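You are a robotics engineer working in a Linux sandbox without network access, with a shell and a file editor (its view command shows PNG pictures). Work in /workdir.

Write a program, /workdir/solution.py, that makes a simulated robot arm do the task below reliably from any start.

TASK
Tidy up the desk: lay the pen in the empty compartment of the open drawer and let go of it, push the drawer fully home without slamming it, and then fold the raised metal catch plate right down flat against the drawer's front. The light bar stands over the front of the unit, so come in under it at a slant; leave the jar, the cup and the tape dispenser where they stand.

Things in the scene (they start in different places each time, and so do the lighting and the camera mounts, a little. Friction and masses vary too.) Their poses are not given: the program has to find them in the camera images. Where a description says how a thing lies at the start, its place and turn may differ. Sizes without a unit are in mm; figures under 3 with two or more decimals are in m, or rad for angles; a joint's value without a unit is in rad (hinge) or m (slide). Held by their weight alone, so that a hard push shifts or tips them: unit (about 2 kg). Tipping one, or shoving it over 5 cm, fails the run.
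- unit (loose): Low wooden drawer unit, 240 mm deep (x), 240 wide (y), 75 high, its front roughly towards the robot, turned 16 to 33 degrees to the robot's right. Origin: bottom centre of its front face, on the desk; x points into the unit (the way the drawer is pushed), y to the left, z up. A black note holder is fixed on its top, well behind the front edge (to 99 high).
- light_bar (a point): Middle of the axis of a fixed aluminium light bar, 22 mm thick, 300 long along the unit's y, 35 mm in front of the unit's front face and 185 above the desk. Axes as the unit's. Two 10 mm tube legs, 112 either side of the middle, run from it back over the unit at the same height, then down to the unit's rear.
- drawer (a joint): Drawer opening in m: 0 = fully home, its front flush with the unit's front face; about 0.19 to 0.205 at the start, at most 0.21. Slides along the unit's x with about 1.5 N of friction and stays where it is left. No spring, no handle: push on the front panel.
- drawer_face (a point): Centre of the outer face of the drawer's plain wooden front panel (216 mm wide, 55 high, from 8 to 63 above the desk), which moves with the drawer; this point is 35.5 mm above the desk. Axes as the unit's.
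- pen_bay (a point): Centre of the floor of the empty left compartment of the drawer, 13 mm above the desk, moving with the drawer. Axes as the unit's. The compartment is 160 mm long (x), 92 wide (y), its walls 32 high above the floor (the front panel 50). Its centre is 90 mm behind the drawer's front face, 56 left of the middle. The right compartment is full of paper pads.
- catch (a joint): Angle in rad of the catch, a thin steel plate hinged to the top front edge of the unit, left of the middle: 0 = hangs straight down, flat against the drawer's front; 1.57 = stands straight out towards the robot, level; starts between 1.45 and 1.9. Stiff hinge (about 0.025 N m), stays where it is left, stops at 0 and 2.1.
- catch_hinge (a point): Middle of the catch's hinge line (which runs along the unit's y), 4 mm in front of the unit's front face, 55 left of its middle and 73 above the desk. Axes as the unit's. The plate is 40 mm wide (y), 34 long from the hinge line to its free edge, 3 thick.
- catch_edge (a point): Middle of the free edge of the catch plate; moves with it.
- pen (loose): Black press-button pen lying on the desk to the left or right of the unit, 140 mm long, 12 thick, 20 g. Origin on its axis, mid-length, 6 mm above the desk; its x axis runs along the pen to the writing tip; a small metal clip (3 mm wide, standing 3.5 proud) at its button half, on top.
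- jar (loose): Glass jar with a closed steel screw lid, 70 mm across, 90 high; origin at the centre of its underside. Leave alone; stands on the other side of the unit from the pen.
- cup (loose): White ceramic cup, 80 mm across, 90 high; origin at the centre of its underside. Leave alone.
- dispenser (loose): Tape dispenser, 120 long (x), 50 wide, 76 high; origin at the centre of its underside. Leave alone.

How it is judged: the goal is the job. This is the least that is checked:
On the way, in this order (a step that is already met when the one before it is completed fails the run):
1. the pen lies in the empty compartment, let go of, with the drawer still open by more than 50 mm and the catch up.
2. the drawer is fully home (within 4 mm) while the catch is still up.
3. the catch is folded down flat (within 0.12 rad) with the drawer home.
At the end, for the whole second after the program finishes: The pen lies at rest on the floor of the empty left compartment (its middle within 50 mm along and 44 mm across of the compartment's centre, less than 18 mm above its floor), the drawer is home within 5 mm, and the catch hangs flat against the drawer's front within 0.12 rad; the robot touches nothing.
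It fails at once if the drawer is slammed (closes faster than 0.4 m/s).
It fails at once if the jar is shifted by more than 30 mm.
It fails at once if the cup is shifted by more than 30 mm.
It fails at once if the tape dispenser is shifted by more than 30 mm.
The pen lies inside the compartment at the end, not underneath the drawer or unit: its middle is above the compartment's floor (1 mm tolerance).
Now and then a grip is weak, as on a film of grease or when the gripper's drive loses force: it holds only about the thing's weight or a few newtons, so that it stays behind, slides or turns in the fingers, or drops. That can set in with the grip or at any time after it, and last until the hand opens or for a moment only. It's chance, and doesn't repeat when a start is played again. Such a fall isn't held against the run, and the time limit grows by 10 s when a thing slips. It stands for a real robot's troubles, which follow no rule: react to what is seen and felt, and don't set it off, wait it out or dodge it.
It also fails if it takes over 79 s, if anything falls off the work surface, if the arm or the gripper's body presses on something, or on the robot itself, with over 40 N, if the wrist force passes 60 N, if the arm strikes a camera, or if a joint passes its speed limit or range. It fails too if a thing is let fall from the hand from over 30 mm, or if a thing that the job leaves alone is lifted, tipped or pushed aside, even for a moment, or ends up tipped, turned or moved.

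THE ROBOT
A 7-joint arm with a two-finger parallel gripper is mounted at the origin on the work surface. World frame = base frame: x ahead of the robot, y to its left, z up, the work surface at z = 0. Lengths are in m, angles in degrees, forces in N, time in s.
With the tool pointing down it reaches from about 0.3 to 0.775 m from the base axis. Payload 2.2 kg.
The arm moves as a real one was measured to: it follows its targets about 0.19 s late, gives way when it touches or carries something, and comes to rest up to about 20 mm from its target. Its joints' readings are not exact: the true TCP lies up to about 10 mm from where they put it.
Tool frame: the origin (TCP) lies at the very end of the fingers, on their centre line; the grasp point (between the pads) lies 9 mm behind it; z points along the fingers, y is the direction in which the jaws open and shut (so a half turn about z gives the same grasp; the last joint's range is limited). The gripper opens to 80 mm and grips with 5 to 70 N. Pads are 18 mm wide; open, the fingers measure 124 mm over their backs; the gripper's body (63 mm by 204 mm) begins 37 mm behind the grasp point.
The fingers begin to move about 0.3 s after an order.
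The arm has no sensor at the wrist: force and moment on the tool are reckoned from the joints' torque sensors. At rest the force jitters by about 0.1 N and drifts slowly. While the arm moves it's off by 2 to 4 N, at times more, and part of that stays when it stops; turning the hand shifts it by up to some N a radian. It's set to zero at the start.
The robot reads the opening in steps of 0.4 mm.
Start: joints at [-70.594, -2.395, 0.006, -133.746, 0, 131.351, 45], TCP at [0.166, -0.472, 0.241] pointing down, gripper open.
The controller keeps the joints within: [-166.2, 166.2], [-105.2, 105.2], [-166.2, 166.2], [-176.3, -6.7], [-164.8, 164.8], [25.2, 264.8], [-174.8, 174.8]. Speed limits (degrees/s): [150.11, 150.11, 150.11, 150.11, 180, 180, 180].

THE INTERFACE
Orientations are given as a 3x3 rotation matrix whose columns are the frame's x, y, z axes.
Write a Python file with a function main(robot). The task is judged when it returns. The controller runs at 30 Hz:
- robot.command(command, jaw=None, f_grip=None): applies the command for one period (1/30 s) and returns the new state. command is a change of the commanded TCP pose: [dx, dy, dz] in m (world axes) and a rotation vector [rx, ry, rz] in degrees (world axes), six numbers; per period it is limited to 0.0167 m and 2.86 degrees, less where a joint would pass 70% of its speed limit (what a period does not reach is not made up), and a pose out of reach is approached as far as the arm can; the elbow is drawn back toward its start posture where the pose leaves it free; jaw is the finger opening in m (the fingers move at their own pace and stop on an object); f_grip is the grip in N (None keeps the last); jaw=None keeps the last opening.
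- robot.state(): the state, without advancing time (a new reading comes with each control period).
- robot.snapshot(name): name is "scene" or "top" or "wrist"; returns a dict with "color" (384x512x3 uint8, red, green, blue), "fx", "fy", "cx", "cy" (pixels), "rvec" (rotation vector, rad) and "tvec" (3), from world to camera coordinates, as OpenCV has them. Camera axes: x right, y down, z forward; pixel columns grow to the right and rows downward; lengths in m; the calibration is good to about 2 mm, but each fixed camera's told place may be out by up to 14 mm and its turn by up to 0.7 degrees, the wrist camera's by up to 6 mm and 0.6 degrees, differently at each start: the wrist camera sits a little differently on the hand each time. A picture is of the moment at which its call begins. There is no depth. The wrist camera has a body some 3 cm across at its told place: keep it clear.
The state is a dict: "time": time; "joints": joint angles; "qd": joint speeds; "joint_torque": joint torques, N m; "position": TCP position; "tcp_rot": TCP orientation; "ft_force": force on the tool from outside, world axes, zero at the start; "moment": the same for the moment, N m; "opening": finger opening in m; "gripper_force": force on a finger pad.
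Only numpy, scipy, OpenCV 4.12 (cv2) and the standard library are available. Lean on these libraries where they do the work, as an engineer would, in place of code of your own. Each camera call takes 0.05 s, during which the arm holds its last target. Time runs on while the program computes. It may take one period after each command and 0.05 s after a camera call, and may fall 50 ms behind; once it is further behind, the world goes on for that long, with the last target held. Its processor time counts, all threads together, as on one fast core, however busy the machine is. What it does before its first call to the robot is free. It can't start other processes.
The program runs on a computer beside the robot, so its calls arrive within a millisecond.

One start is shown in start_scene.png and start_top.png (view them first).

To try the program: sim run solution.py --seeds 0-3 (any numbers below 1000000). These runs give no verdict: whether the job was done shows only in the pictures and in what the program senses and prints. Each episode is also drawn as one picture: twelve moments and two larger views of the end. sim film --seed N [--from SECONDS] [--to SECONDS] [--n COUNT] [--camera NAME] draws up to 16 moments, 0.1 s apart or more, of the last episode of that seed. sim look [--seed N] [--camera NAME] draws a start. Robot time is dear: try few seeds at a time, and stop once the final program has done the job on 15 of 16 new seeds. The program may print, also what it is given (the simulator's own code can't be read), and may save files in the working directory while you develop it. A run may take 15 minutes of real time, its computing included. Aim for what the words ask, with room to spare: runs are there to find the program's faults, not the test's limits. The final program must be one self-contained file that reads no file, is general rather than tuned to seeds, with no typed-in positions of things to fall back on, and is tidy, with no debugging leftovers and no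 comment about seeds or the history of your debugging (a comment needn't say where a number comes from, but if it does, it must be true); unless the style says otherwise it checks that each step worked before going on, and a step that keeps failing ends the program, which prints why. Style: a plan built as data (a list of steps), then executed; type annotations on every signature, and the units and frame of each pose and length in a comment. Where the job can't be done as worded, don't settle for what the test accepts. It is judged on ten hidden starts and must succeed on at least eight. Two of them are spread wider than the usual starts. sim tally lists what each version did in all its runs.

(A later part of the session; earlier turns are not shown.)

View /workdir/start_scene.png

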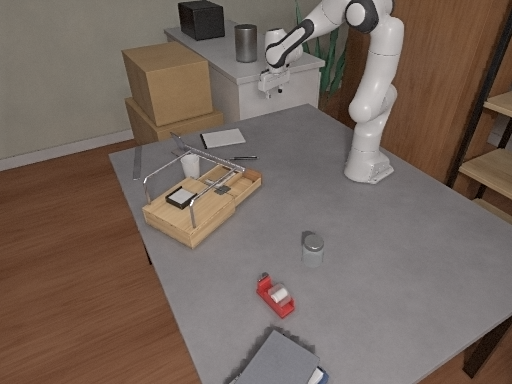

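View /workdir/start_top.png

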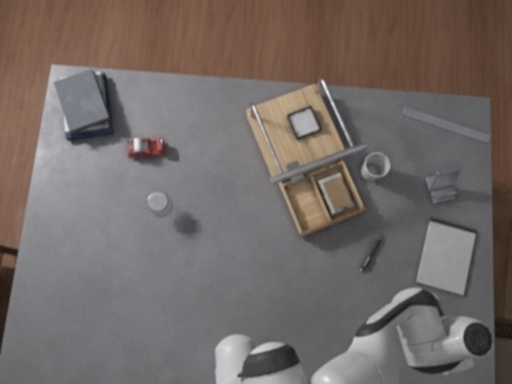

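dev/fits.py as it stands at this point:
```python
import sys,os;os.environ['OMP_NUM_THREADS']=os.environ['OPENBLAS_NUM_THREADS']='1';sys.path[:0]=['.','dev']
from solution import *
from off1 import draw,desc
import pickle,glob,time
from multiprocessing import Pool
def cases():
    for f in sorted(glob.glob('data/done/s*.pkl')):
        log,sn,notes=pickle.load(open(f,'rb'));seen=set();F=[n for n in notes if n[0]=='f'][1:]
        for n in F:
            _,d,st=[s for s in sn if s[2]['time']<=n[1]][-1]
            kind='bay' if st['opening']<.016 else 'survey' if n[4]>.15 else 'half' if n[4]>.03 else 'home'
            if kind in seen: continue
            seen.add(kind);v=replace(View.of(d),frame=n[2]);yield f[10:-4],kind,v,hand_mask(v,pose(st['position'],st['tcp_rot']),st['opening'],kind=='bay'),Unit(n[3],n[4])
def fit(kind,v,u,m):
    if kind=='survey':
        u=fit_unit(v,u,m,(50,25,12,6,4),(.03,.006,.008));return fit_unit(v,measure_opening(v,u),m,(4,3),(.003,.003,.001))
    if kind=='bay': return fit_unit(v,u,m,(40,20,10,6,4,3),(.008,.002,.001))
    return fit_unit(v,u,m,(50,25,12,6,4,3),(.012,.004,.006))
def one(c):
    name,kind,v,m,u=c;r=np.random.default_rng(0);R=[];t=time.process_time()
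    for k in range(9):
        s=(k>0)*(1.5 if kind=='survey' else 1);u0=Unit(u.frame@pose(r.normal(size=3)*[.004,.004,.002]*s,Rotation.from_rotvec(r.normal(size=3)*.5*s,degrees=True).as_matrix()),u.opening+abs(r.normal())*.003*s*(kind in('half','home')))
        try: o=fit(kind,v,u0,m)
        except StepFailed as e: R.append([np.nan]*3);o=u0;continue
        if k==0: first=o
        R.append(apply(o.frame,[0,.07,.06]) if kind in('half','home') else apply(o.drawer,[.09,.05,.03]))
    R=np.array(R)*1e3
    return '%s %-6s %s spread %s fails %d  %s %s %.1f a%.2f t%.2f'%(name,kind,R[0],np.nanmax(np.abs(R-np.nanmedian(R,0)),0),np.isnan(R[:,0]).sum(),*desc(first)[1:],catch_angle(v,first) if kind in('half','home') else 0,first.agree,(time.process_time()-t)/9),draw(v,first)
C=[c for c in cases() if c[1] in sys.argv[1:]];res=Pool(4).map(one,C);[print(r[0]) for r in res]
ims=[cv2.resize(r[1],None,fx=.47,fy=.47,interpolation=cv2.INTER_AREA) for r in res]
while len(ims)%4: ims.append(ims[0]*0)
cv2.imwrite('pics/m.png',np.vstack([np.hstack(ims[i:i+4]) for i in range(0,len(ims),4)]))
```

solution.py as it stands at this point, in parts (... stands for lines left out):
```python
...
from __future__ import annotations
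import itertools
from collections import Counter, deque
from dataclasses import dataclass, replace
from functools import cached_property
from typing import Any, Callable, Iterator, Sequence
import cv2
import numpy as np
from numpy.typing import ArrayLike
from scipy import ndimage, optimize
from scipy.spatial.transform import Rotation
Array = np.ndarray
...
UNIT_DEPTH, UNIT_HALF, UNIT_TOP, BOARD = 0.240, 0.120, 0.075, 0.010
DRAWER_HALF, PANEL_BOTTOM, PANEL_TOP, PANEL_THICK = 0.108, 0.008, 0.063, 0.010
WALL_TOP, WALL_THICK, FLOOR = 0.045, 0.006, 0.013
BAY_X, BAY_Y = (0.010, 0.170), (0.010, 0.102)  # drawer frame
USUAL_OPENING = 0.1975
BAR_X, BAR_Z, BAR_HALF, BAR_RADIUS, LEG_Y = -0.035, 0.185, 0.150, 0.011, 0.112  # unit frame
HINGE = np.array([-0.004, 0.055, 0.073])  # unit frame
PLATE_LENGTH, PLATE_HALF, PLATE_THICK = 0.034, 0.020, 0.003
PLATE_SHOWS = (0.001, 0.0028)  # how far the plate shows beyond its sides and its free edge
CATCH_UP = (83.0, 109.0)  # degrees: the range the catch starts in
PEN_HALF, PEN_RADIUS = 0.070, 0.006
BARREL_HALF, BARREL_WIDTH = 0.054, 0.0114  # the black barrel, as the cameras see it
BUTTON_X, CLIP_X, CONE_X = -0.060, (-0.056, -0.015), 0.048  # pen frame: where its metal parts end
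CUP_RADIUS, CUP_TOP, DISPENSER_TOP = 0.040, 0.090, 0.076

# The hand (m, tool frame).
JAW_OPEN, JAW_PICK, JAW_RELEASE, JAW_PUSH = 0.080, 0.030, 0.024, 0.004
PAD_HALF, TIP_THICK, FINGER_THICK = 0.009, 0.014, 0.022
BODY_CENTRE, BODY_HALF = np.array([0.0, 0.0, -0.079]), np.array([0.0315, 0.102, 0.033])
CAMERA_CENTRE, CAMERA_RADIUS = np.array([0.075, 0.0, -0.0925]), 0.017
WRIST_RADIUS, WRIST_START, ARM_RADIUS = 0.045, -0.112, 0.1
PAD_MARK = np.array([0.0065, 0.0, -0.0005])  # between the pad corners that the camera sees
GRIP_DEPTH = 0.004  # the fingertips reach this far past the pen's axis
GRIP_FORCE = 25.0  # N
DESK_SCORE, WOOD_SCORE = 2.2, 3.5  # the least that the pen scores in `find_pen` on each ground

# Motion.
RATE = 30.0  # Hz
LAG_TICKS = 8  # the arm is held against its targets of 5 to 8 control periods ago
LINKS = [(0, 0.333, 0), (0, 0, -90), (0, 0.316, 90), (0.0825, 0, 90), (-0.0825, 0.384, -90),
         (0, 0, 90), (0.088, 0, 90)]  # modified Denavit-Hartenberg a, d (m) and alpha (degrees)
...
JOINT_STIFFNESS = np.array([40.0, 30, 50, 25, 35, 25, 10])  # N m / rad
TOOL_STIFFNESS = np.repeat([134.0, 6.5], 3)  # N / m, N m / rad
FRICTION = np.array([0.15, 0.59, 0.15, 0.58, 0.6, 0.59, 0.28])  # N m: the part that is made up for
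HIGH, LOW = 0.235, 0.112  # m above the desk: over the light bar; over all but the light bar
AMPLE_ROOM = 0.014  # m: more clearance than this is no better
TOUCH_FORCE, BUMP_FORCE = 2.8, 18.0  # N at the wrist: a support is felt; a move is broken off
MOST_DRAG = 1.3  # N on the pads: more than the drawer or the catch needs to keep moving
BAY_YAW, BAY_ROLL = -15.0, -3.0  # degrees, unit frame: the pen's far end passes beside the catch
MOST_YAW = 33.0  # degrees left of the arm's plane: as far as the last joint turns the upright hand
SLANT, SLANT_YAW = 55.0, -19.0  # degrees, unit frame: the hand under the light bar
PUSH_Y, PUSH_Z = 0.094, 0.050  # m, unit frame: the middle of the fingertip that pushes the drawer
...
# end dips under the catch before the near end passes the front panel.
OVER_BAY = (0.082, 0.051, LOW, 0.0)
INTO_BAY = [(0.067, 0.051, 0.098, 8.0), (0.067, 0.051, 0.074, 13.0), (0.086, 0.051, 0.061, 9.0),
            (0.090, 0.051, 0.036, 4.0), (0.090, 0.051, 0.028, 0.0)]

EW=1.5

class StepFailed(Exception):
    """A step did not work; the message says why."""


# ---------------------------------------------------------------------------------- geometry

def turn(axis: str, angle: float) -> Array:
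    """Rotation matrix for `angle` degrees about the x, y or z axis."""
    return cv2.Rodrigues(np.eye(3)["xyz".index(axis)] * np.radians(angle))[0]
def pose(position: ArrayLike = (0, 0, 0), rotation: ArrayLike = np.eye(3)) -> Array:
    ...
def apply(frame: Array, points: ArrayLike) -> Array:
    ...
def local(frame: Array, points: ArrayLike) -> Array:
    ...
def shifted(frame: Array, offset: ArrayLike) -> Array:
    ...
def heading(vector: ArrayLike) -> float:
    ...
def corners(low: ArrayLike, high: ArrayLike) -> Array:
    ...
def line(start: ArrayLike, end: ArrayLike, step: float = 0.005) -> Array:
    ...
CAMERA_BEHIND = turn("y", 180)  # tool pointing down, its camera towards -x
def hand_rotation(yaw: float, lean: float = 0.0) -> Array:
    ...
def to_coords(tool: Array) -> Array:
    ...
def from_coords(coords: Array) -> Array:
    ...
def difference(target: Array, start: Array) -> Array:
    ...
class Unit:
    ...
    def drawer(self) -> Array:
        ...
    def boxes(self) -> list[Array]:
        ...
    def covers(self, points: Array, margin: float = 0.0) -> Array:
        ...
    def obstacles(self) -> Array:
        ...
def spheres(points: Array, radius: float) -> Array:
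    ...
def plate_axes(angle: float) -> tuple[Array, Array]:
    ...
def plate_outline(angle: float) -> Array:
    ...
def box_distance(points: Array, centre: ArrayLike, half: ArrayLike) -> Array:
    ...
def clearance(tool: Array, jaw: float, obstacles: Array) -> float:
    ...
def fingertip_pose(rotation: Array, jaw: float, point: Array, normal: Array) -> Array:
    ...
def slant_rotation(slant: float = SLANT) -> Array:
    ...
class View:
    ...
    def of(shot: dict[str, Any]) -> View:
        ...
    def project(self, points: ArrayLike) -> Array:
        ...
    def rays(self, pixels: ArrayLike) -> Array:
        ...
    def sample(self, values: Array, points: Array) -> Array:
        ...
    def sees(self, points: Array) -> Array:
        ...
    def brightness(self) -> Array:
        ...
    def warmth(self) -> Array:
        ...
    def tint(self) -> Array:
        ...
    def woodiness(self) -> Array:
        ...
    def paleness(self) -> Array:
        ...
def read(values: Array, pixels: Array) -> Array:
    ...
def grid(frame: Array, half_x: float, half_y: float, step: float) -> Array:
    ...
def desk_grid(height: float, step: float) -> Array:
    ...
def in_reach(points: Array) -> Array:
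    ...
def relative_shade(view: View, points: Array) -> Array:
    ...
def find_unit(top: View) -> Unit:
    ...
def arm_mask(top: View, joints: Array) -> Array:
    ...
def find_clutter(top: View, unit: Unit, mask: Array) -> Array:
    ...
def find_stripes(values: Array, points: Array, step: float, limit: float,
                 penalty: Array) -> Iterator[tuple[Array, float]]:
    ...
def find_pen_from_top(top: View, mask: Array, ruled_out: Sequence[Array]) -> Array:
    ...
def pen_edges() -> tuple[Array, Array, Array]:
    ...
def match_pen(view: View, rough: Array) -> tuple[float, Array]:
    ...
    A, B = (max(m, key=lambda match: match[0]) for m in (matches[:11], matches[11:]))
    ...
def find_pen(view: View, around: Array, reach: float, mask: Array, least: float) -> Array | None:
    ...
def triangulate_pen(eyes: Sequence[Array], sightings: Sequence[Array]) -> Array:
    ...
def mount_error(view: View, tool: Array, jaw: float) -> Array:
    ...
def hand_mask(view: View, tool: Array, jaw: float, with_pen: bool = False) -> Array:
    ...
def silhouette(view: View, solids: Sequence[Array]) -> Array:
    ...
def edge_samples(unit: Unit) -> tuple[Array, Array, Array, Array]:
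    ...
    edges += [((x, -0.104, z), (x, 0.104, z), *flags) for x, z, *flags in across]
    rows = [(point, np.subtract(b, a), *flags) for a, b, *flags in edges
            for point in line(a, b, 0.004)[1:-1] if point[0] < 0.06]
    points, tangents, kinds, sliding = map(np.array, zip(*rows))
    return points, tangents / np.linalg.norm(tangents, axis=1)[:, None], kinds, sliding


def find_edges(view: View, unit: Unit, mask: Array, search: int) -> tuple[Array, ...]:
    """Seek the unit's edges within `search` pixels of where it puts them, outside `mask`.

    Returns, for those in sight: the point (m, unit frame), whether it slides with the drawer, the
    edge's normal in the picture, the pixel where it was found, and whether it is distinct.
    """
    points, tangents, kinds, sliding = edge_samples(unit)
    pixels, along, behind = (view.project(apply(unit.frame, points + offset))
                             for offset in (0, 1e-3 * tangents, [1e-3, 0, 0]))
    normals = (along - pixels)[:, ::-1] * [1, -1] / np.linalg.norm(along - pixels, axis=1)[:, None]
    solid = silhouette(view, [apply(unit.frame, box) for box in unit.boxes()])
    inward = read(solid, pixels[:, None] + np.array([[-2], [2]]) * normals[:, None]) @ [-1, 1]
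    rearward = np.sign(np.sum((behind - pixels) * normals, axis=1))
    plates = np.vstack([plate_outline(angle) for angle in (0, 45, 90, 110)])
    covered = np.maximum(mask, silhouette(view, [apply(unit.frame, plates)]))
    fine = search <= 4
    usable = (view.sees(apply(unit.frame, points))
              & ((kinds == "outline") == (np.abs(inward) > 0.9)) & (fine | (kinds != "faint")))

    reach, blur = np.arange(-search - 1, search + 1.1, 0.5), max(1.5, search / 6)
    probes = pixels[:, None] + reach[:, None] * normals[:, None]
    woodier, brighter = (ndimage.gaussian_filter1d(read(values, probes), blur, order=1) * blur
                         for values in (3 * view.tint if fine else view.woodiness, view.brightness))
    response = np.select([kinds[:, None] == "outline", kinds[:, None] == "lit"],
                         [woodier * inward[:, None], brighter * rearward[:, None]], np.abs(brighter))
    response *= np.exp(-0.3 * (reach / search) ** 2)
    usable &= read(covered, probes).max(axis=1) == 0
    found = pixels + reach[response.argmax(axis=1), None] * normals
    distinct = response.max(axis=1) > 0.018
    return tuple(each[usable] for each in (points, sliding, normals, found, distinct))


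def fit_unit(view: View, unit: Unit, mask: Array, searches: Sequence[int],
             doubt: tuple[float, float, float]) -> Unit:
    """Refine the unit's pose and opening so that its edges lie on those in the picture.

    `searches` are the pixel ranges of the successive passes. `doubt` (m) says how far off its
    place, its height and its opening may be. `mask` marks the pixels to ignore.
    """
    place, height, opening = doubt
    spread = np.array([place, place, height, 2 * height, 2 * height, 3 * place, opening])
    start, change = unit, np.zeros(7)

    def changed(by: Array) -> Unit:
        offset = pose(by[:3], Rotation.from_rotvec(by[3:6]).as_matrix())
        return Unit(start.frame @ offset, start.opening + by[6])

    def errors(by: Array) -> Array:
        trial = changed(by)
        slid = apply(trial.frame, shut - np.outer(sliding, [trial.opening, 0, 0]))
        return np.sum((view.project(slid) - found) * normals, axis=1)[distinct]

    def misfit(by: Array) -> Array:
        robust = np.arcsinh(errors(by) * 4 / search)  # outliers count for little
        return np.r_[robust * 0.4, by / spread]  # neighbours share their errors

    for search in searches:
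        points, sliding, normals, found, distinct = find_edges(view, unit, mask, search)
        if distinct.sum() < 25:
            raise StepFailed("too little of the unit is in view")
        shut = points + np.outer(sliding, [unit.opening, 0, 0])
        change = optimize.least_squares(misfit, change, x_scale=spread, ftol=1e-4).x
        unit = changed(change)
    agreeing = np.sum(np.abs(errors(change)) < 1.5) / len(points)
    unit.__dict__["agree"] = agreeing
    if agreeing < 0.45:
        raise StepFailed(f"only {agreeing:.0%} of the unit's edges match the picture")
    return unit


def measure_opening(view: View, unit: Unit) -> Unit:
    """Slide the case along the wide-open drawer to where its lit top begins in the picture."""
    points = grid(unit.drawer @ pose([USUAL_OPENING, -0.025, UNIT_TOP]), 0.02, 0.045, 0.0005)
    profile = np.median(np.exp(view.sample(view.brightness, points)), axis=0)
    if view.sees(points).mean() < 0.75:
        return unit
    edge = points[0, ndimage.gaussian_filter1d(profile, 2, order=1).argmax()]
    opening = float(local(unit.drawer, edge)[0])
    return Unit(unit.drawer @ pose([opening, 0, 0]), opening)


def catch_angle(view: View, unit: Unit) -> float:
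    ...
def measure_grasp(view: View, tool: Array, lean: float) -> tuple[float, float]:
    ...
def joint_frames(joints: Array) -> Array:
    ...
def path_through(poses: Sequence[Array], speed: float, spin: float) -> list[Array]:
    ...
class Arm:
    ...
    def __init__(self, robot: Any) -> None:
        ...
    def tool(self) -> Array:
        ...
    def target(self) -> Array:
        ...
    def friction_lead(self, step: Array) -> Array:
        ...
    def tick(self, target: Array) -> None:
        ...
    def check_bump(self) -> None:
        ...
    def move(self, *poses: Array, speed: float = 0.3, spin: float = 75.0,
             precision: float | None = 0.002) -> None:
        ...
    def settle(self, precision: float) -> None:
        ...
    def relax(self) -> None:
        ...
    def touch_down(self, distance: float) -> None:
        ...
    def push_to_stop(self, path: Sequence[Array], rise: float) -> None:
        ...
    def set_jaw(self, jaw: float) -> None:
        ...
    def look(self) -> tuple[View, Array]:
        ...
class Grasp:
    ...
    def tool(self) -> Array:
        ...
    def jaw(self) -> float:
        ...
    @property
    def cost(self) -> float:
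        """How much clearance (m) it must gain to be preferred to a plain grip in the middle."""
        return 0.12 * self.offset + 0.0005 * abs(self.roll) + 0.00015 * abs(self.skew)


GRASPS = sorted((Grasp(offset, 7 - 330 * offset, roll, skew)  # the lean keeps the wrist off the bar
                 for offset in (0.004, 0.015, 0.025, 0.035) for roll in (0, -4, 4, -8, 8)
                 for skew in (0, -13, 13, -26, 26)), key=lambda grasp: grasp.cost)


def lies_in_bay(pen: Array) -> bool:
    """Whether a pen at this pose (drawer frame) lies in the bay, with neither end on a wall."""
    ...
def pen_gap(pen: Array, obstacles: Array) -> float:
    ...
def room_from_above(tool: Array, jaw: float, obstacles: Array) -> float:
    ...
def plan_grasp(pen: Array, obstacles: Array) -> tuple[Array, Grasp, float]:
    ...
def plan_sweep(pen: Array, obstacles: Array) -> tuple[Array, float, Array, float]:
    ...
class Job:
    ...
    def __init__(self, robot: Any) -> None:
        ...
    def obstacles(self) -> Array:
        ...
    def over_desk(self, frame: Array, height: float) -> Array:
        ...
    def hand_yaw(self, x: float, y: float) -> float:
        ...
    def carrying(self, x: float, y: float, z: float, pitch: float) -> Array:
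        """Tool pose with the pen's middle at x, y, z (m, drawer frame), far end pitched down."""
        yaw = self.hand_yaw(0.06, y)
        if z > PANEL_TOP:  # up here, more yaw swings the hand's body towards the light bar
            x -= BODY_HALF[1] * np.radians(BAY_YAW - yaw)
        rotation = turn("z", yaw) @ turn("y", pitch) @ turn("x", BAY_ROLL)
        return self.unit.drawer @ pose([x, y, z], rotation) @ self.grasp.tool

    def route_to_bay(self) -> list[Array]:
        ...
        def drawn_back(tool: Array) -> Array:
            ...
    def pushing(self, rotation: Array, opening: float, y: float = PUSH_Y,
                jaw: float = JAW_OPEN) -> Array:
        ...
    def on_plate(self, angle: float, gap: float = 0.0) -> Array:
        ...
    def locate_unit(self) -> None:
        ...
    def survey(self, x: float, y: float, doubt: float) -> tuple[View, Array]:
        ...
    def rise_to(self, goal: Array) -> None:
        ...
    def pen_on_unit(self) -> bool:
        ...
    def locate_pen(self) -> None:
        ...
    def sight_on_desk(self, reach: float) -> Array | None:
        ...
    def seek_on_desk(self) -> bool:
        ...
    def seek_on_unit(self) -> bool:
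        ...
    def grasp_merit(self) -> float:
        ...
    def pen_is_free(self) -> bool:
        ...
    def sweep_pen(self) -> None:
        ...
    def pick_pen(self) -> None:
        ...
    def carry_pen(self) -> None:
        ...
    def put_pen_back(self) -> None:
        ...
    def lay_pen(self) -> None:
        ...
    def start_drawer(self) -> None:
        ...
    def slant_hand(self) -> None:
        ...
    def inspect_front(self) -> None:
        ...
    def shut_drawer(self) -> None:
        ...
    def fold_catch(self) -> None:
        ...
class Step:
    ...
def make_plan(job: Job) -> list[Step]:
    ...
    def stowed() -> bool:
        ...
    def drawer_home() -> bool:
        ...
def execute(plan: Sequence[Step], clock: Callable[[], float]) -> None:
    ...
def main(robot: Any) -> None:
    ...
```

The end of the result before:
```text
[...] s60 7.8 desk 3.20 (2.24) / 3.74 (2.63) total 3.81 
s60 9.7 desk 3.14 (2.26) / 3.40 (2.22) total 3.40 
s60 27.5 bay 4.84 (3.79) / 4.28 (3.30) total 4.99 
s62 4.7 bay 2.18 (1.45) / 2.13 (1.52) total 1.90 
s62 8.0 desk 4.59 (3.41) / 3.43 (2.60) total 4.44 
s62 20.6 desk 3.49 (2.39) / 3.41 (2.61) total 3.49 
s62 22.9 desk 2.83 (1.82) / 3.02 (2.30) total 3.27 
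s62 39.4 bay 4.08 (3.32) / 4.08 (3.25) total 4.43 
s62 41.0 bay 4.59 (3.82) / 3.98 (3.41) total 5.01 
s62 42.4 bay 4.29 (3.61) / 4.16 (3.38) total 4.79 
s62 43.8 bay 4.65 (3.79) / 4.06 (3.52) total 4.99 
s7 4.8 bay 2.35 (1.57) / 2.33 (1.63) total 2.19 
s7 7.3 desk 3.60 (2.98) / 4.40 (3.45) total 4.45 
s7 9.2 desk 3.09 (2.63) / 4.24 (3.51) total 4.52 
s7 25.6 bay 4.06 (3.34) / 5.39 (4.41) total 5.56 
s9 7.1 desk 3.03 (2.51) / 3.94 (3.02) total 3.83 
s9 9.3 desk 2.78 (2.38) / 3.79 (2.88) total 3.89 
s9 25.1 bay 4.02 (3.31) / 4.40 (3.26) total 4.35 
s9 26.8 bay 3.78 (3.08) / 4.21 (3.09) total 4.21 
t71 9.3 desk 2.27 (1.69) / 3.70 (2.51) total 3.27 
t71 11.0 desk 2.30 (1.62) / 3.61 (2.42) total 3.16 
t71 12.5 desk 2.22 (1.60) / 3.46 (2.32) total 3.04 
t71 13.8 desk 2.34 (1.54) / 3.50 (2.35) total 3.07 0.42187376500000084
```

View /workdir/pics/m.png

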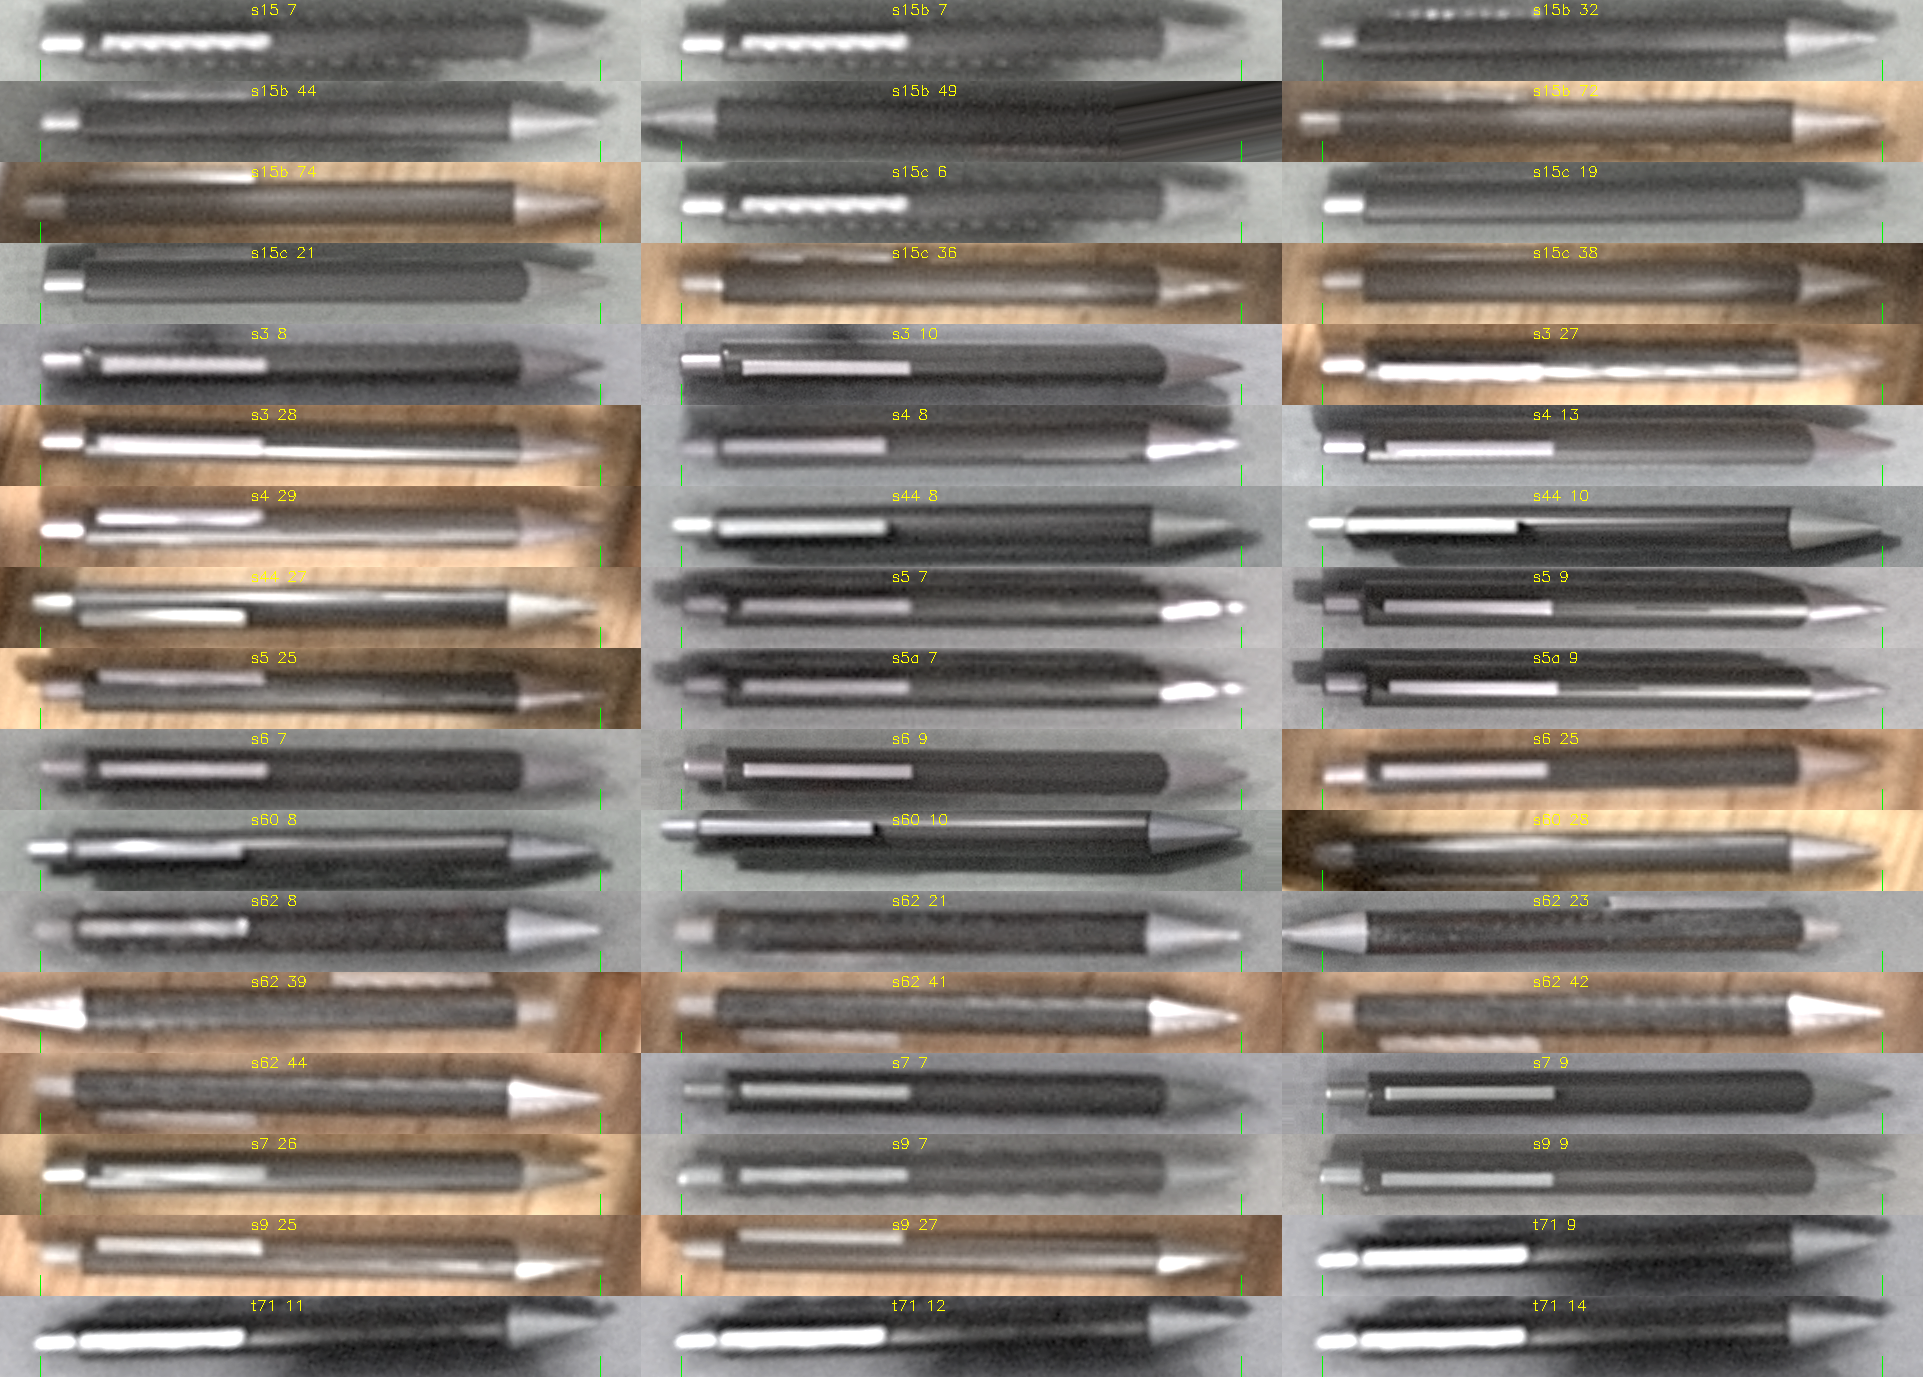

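```bash
cd /workdir && python3 - <<'E'
s=open('solution.py').read()
def rep(a,b,n=1):
    global s
    assert s.count(a)==n,(s.count(a),a)
    s=s.replace(a,b)
rep("\nEW=1.5\n\nclass StepFailed","\n\nclass StepFailed");rep("EW * ends","2.5 * ends")
rep("BUTTON_X, CLIP_X, CONE_X = -0.060, (-0.056, -0.015), 0.048","BUTTON_X, CLIP_X, CONE_X = -0.0605, (-0.056, -0.015), 0.0485")
rep("(0.004, 0.015, 0.025, 0.035)","(0.007, 0.016, 0.025, 0.035)")
rep('''        yaw = self.hand_yaw(0.06, y)
''','''        yaw = self.hand_yaw(0.06, y)
        x -= np.clip(0.003 - self.grasp.offset, 0, 0.007)  # a grip far along nears the light bar
''')
open('solution.py','w').write(s)
s=open('dev/fits.py').read()
s=s.replace("(.03,.006,.008))","(.03,.006,.001))")
open('dev/fits.py','w').write(s)
E
python3 dev/fits.py survey bay home | sed 's/fails 0//' | awk -F'spread' '{split($2,a,/[][ ]+/); if (a[2]>1.5||a[3]>1.5||a[4]>2.5||$0~/fails/||$0~/s62/) print}'; python3 dev/fits.py half | sed 's/fails 0//'
```

View /workdir/pics/m.png

```text
s15 home   [624.2  40.4  67.4] spread [2.2 1.4 1.2]   [12.8 -1.1 -0.4] 2.2 88.0 a0.87 t0.14
s15c bay    [518.1 -24.2  36.9] spread [0.3 0.8 3.6]   [15.3 -0.6 -1.2] 200.1 0.0 a0.89 t0.13
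s62 survey [507.6 132.8  38.5] spread [0.  0.2 1.1]   [18.9 -1.7  0.8] 190.5 0.0 a0.87 t0.11
s62 bay    [503.4 142.3  34.2] spread [0.3 0.4 1.5]   [19.3 -2.  -1. ] 181.5 0.0 a0.72 t0.09
s62 home   [601.7 209.1  67.1] spread [1.7 1.6 2.1]   [18.1 -1.   0.6] 1.7 108.0 a0.80 t0.09
s15 half   [626.   38.1  67.8] spread [3.3 1.2 0.9]   [13.2 -1.4 -0.5] 92.2 90.0 a0.81 t0.10
s15b half   [620.1  33.4  70.7] spread [1.2 0.3 0.5]   [15.4 -2.1  0.5] 82.9 91.0 a0.96 t0.13
s15c half   [619.5  33.2  70.9] spread [0.3 0.1 0.2]   [15.7 -2.2  0.5] 87.4 91.0 a0.96 t0.15
s3 half   [641.1  -5.1  69.2] spread [0.2 0.1 0.2]   [24.8 -1.8  0.2] 90.5 99.0 a0.94 t0.13
s4 half   [607.3 186.5  67.5] spread [0.6 0.6 0.4]   [15.7 -1.   0.5] 108.4 97.0 a0.87 t0.10
s44 half   [610.4 -44.4  68.3] spread [0.4 1.2 0.4]   [30.3 -1.4 -0.1] 92.9 110.0 a0.96 t0.14
s5 half   [638.1  43.3  68.8] spread [0.8 0.9 0.8]   [18.3 -1.2  0.3] 105.1 98.0 a0.92 t0.13
s6 half   [615.6 154.9  64.7] spread [ 8.4 10.4  3.4]   [20.6 -1.1 -0.5] 103.9 111.0 a0.60 t0.16
s60 half   [507.7 -50.5  66.2] spread [0.5 0.9 0.4]   [29.8 -0.2 -0.2] 98.3 101.0 a0.84 t0.10
s62 half   [592.9 202.4  64.8] spread [1.3 0.6 0.9]   [17.6 -1.1 -0.2] 80.0 120.0 a0.72 t0.11
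s7 half   [656.7 126.3  69.4] spread [0.8 0.7 0.6]   [17.8 -1.5  0. ] 101.4 111.0 a0.81 t0.15
s9 half   [569.9 -57.9  66.6] spread [0.2 0.1 0.1]   [28.6 -1.   0.7] 93.3 111.0 a0.93 t0.14
```

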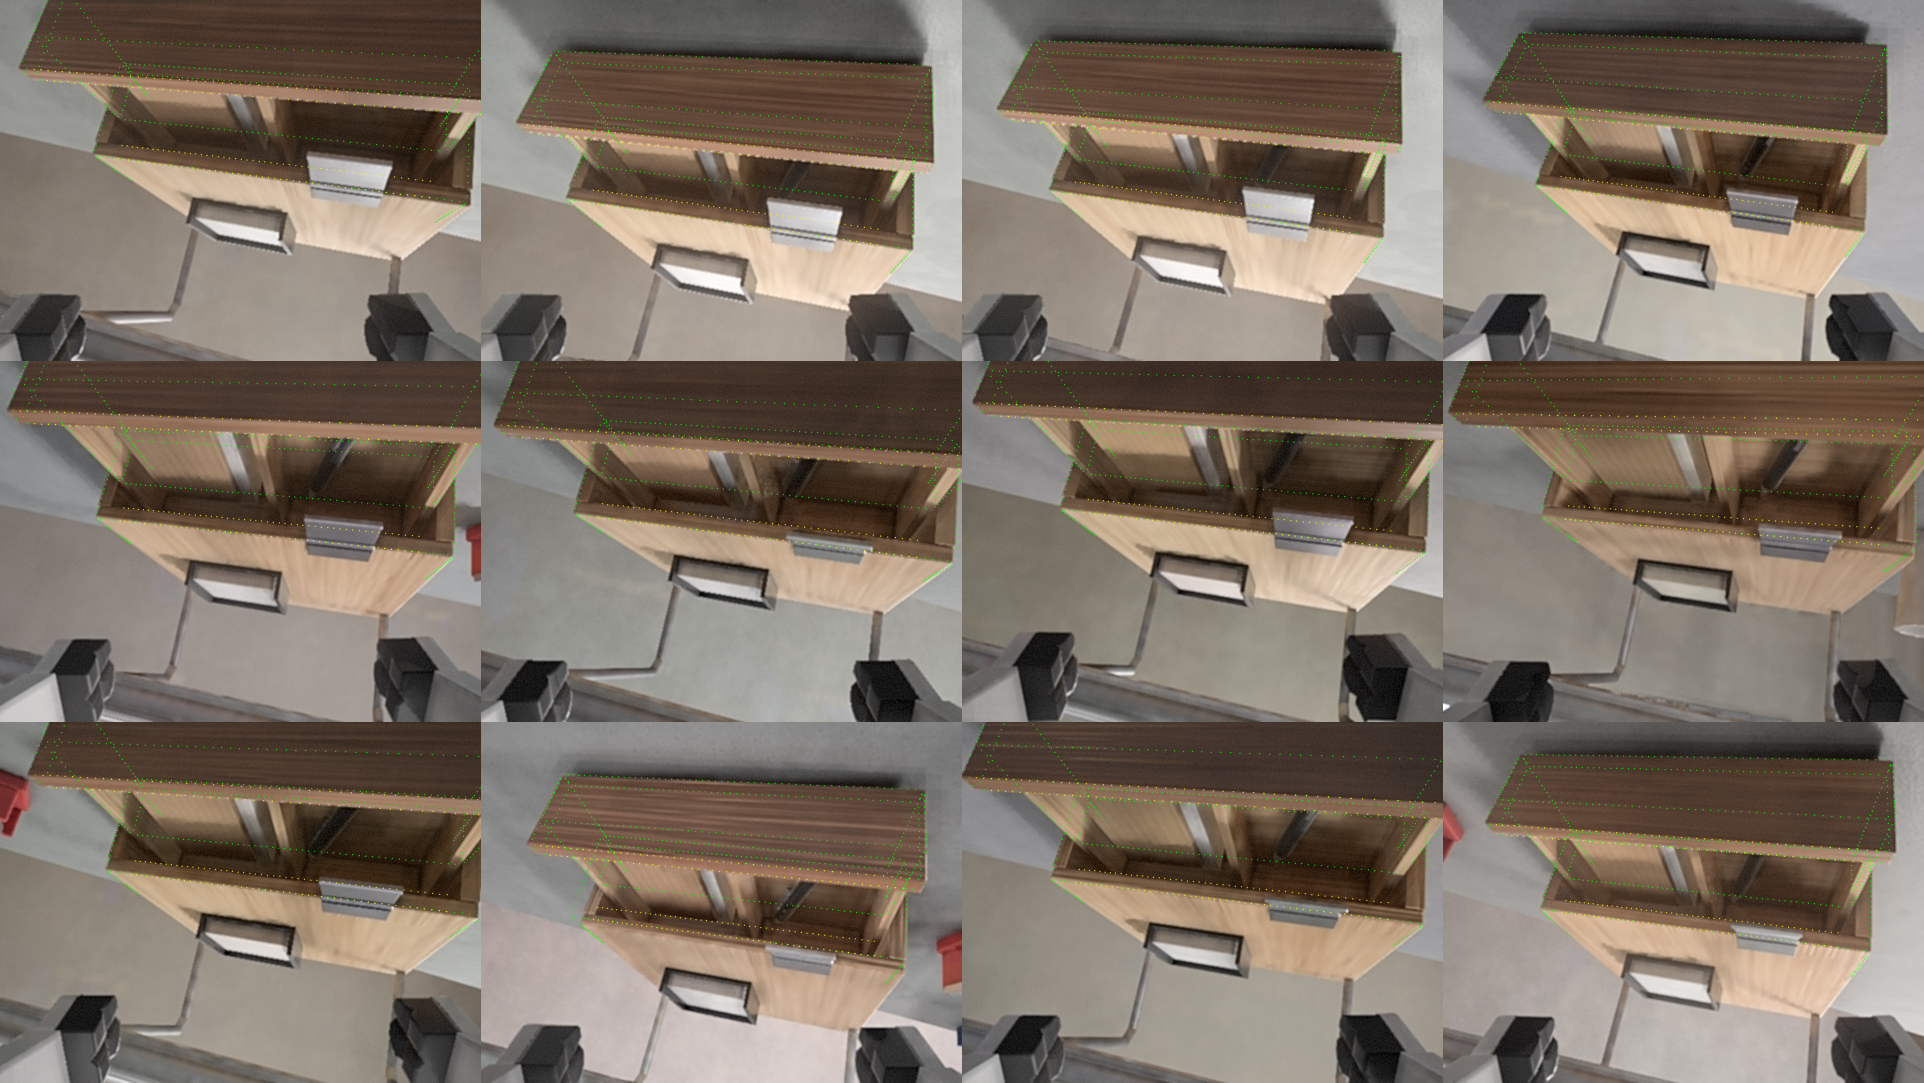

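```bash
cd /workdir && python3 - <<'E'
s=open('solution.py').read()
def rep(a,b,n=1):
    global s
    assert s.count(a)==n,(s.count(a),a)
    s=s.replace(a,b)
def between(a,b,new):
    global s
    i=s.index(a);j=s.index(b,i);s=s[:i]+new+s[j:]
rep('''def find_edges(view: View, unit: Unit, mask: Array, search: int) -> tuple[Array, ...]:
    """Seek the unit's edges within `search` pixels of where it puts them, outside `mask`.
''','''def find_edges(view: View, unit: Unit, mask: Array, search: int,
               wanted: Sequence[str]) -> tuple[Array, ...]:
    """Seek the `wanted` kinds of edge within `search` pixels of their place, outside `mask`.
''')
rep('''    fine = search <= 4
    usable = (view.sees(apply(unit.frame, points))
              & ((kinds == "outline") == (np.abs(inward) > 0.9)) & (fine | (kinds != "faint")))
''','''    usable = (view.sees(apply(unit.frame, points)) & np.isin(kinds, wanted)
              & ((kinds == "outline") == (np.abs(inward) > 0.9)))
''')
rep('''    woodier, brighter = (ndimage.gaussian_filter1d(read(values, probes), blur, order=1) * blur
                         for values in (3 * view.tint if fine else view.woodiness, view.brightness))
''','''    wood = 3 * view.tint if search <= FINE_SEARCH else view.woodiness
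    woodier, brighter = (ndimage.gaussian_filter1d(read(values, probes), blur, order=1) * blur
                         for values in (wood, view.brightness))
''')
rep('''def fit_unit(view: View, unit: Unit, mask: Array, searches: Sequence[int],
             doubt: tuple[float, float, float]) -> Unit:
    """Refine the unit's pose and opening so that its edges lie on those in the picture.

    `searches` are the pixel ranges of the successive passes. `doubt` (m) says how far off its
    place, its height and its opening may be. `mask` marks the pixels to ignore.
    """
''','''def align_edges(view: View, unit: Unit, mask: Array, searches: Sequence[int],
                doubt: Sequence[float], guides: Sequence[str]) -> tuple[float, Unit]:
    """One try of `fit_unit`, its wide passes led by the `guides` kinds of edge.

    Returns the share of the edges that match the picture in the end, and the unit.
    """
''')
between("        points, sliding, normals, found, distinct = find_edges","def measure_opening",'''        wanted = ("outline", "lit", "faint") if search <= FINE_SEARCH else guides
        points, sliding, normals, found, distinct = find_edges(view, unit, mask, search, wanted)
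        if distinct.sum() < 25:
            return 0.0, unit
        shut = points + np.outer(sliding, [unit.opening, 0, 0])
        change = optimize.least_squares(misfit, change, x_scale=spread, ftol=1e-4).x
        unit = changed(change)
    return np.sum(np.abs(errors(change)) < 1.5) / len(points), unit


def fit_unit(view: View, unit: Unit, mask: Array, searches: Sequence[int],
             doubt: Sequence[float]) -> Unit:
    """Refine the unit's pose and opening so that its edges lie on those in the picture.

    `searches` are the pixel ranges of the successive passes. `doubt` (m) says how far off its
    place, its height and its opening may be. `mask` marks the pixels to ignore.
    """
    fits = []
    for guides in (["outline"], ["outline", "lit"]):  # the lighting decides which works better
        fits.append(align_edges(view, unit, mask, searches, doubt, guides))
        if fits[-1][0] > 0.9:
            break
    agreeing, unit = max(fits, key=lambda fit: fit[0])
    unit.__dict__["agree"] = agreeing
    if agreeing < 0.45:
        raise StepFailed(f"only {agreeing:.0%} of the unit's edges match the picture")
    return unit


''')
rep("DESK_SCORE, WOOD_SCORE =","FINE_SEARCH = 4  # pixels: from here down, edges are sought for precision\nDESK_SCORE, WOOD_SCORE =")
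open('solution.py','w').write(s)
E
python3 dev/fits.py survey bay home | sed 's/fails 0//' | awk -F'spread' '{split($2,a,/[][ ]+/); if (a[2]>1.5||a[3]>1.5||a[4]>2.5||$0~/fails/||$0~/s62/) print}'; python3 dev/fits.py half | sed 's/fails 0//'
```

```text
s15 home   [624.2  40.4  67.4] spread [1.7 1.2 1.3]   [12.8 -1.1 -0.4] 2.2 88.0 a0.87 t0.26
s15c bay    [518.1 -24.2  36.9] spread [0.3 0.8 3.6]   [15.3 -0.6 -1.2] 200.1 0.0 a0.89 t0.12
s62 survey [507.6 132.8  38.5] spread [0.  0.2 1.1]   [18.9 -1.7  0.8] 190.5 0.0 a0.87 t0.26
s62 bay    [503.4 142.3  34.2] spread [0.3 0.4 1.5]   [19.3 -2.  -1. ] 181.5 0.0 a0.72 t0.24
s62 home   [601.6 209.1  67.2] spread [0.8 0.8 0.8]   [18.  -1.   0.6] 1.2 108.0 a0.83 t0.26
s15 half   [626.   38.1  67.8] spread [3.3 1.2 0.9]   [13.2 -1.4 -0.5] 92.2 90.0 a0.81 t0.29
s15b half   [620.1  33.4  70.7] spread [1.1 0.2 0.7]   [15.4 -2.1  0.5] 82.9 91.0 a0.96 t0.27
s15c half   [619.5  33.2  70.9] spread [0.3 0.1 0.1]   [15.7 -2.2  0.5] 87.4 91.0 a0.96 t0.27
s3 half   [641.1  -5.1  68.8] spread [0.3 0.1 0.4]   [24.8 -1.6  0.1] 90.3 100.0 a0.92 t0.18
s4 half   [607.2 186.4  67.5] spread [0.6 0.6 0.5]   [15.7 -1.1  0.5] 108.0 97.0 a0.89 t0.26
s44 half   [610.4 -44.4  68.3] spread [0.4 1.  0.3]   [30.3 -1.4 -0.1] 92.9 110.0 a0.96 t0.24
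s5 half   [638.1  43.3  68.8] spread [0.8 0.9 0.8]   [18.3 -1.2  0.3] 105.1 98.0 a0.92 t0.24
s6 half   [614.7 154.5  67.5] spread [ 2.4 10.   6.8]   [21.4 -1.8  0.2] 104.6 108.0 a0.66 t0.24
s60 half   [507.7 -50.5  66.2] spread [0.5 0.9 0.4]   [29.8 -0.2 -0.2] 98.3 101.0 a0.84 t0.24
s62 half   [597.8 204.5  67.8] spread [4.3 1.7 2.3]   [18.9 -1.6  0.7] 88.5 117.0 a0.81 t0.27
s7 half   [656.7 126.3  69.4] spread [0.7 0.6 0.6]   [17.8 -1.5  0. ] 101.4 111.0 a0.81 t0.26
s9 half   [569.8 -57.9  66.5] spread [0.3 0.2 0.4]   [28.6 -1.   0.6] 93.2 111.0 a0.94 t0.13
```

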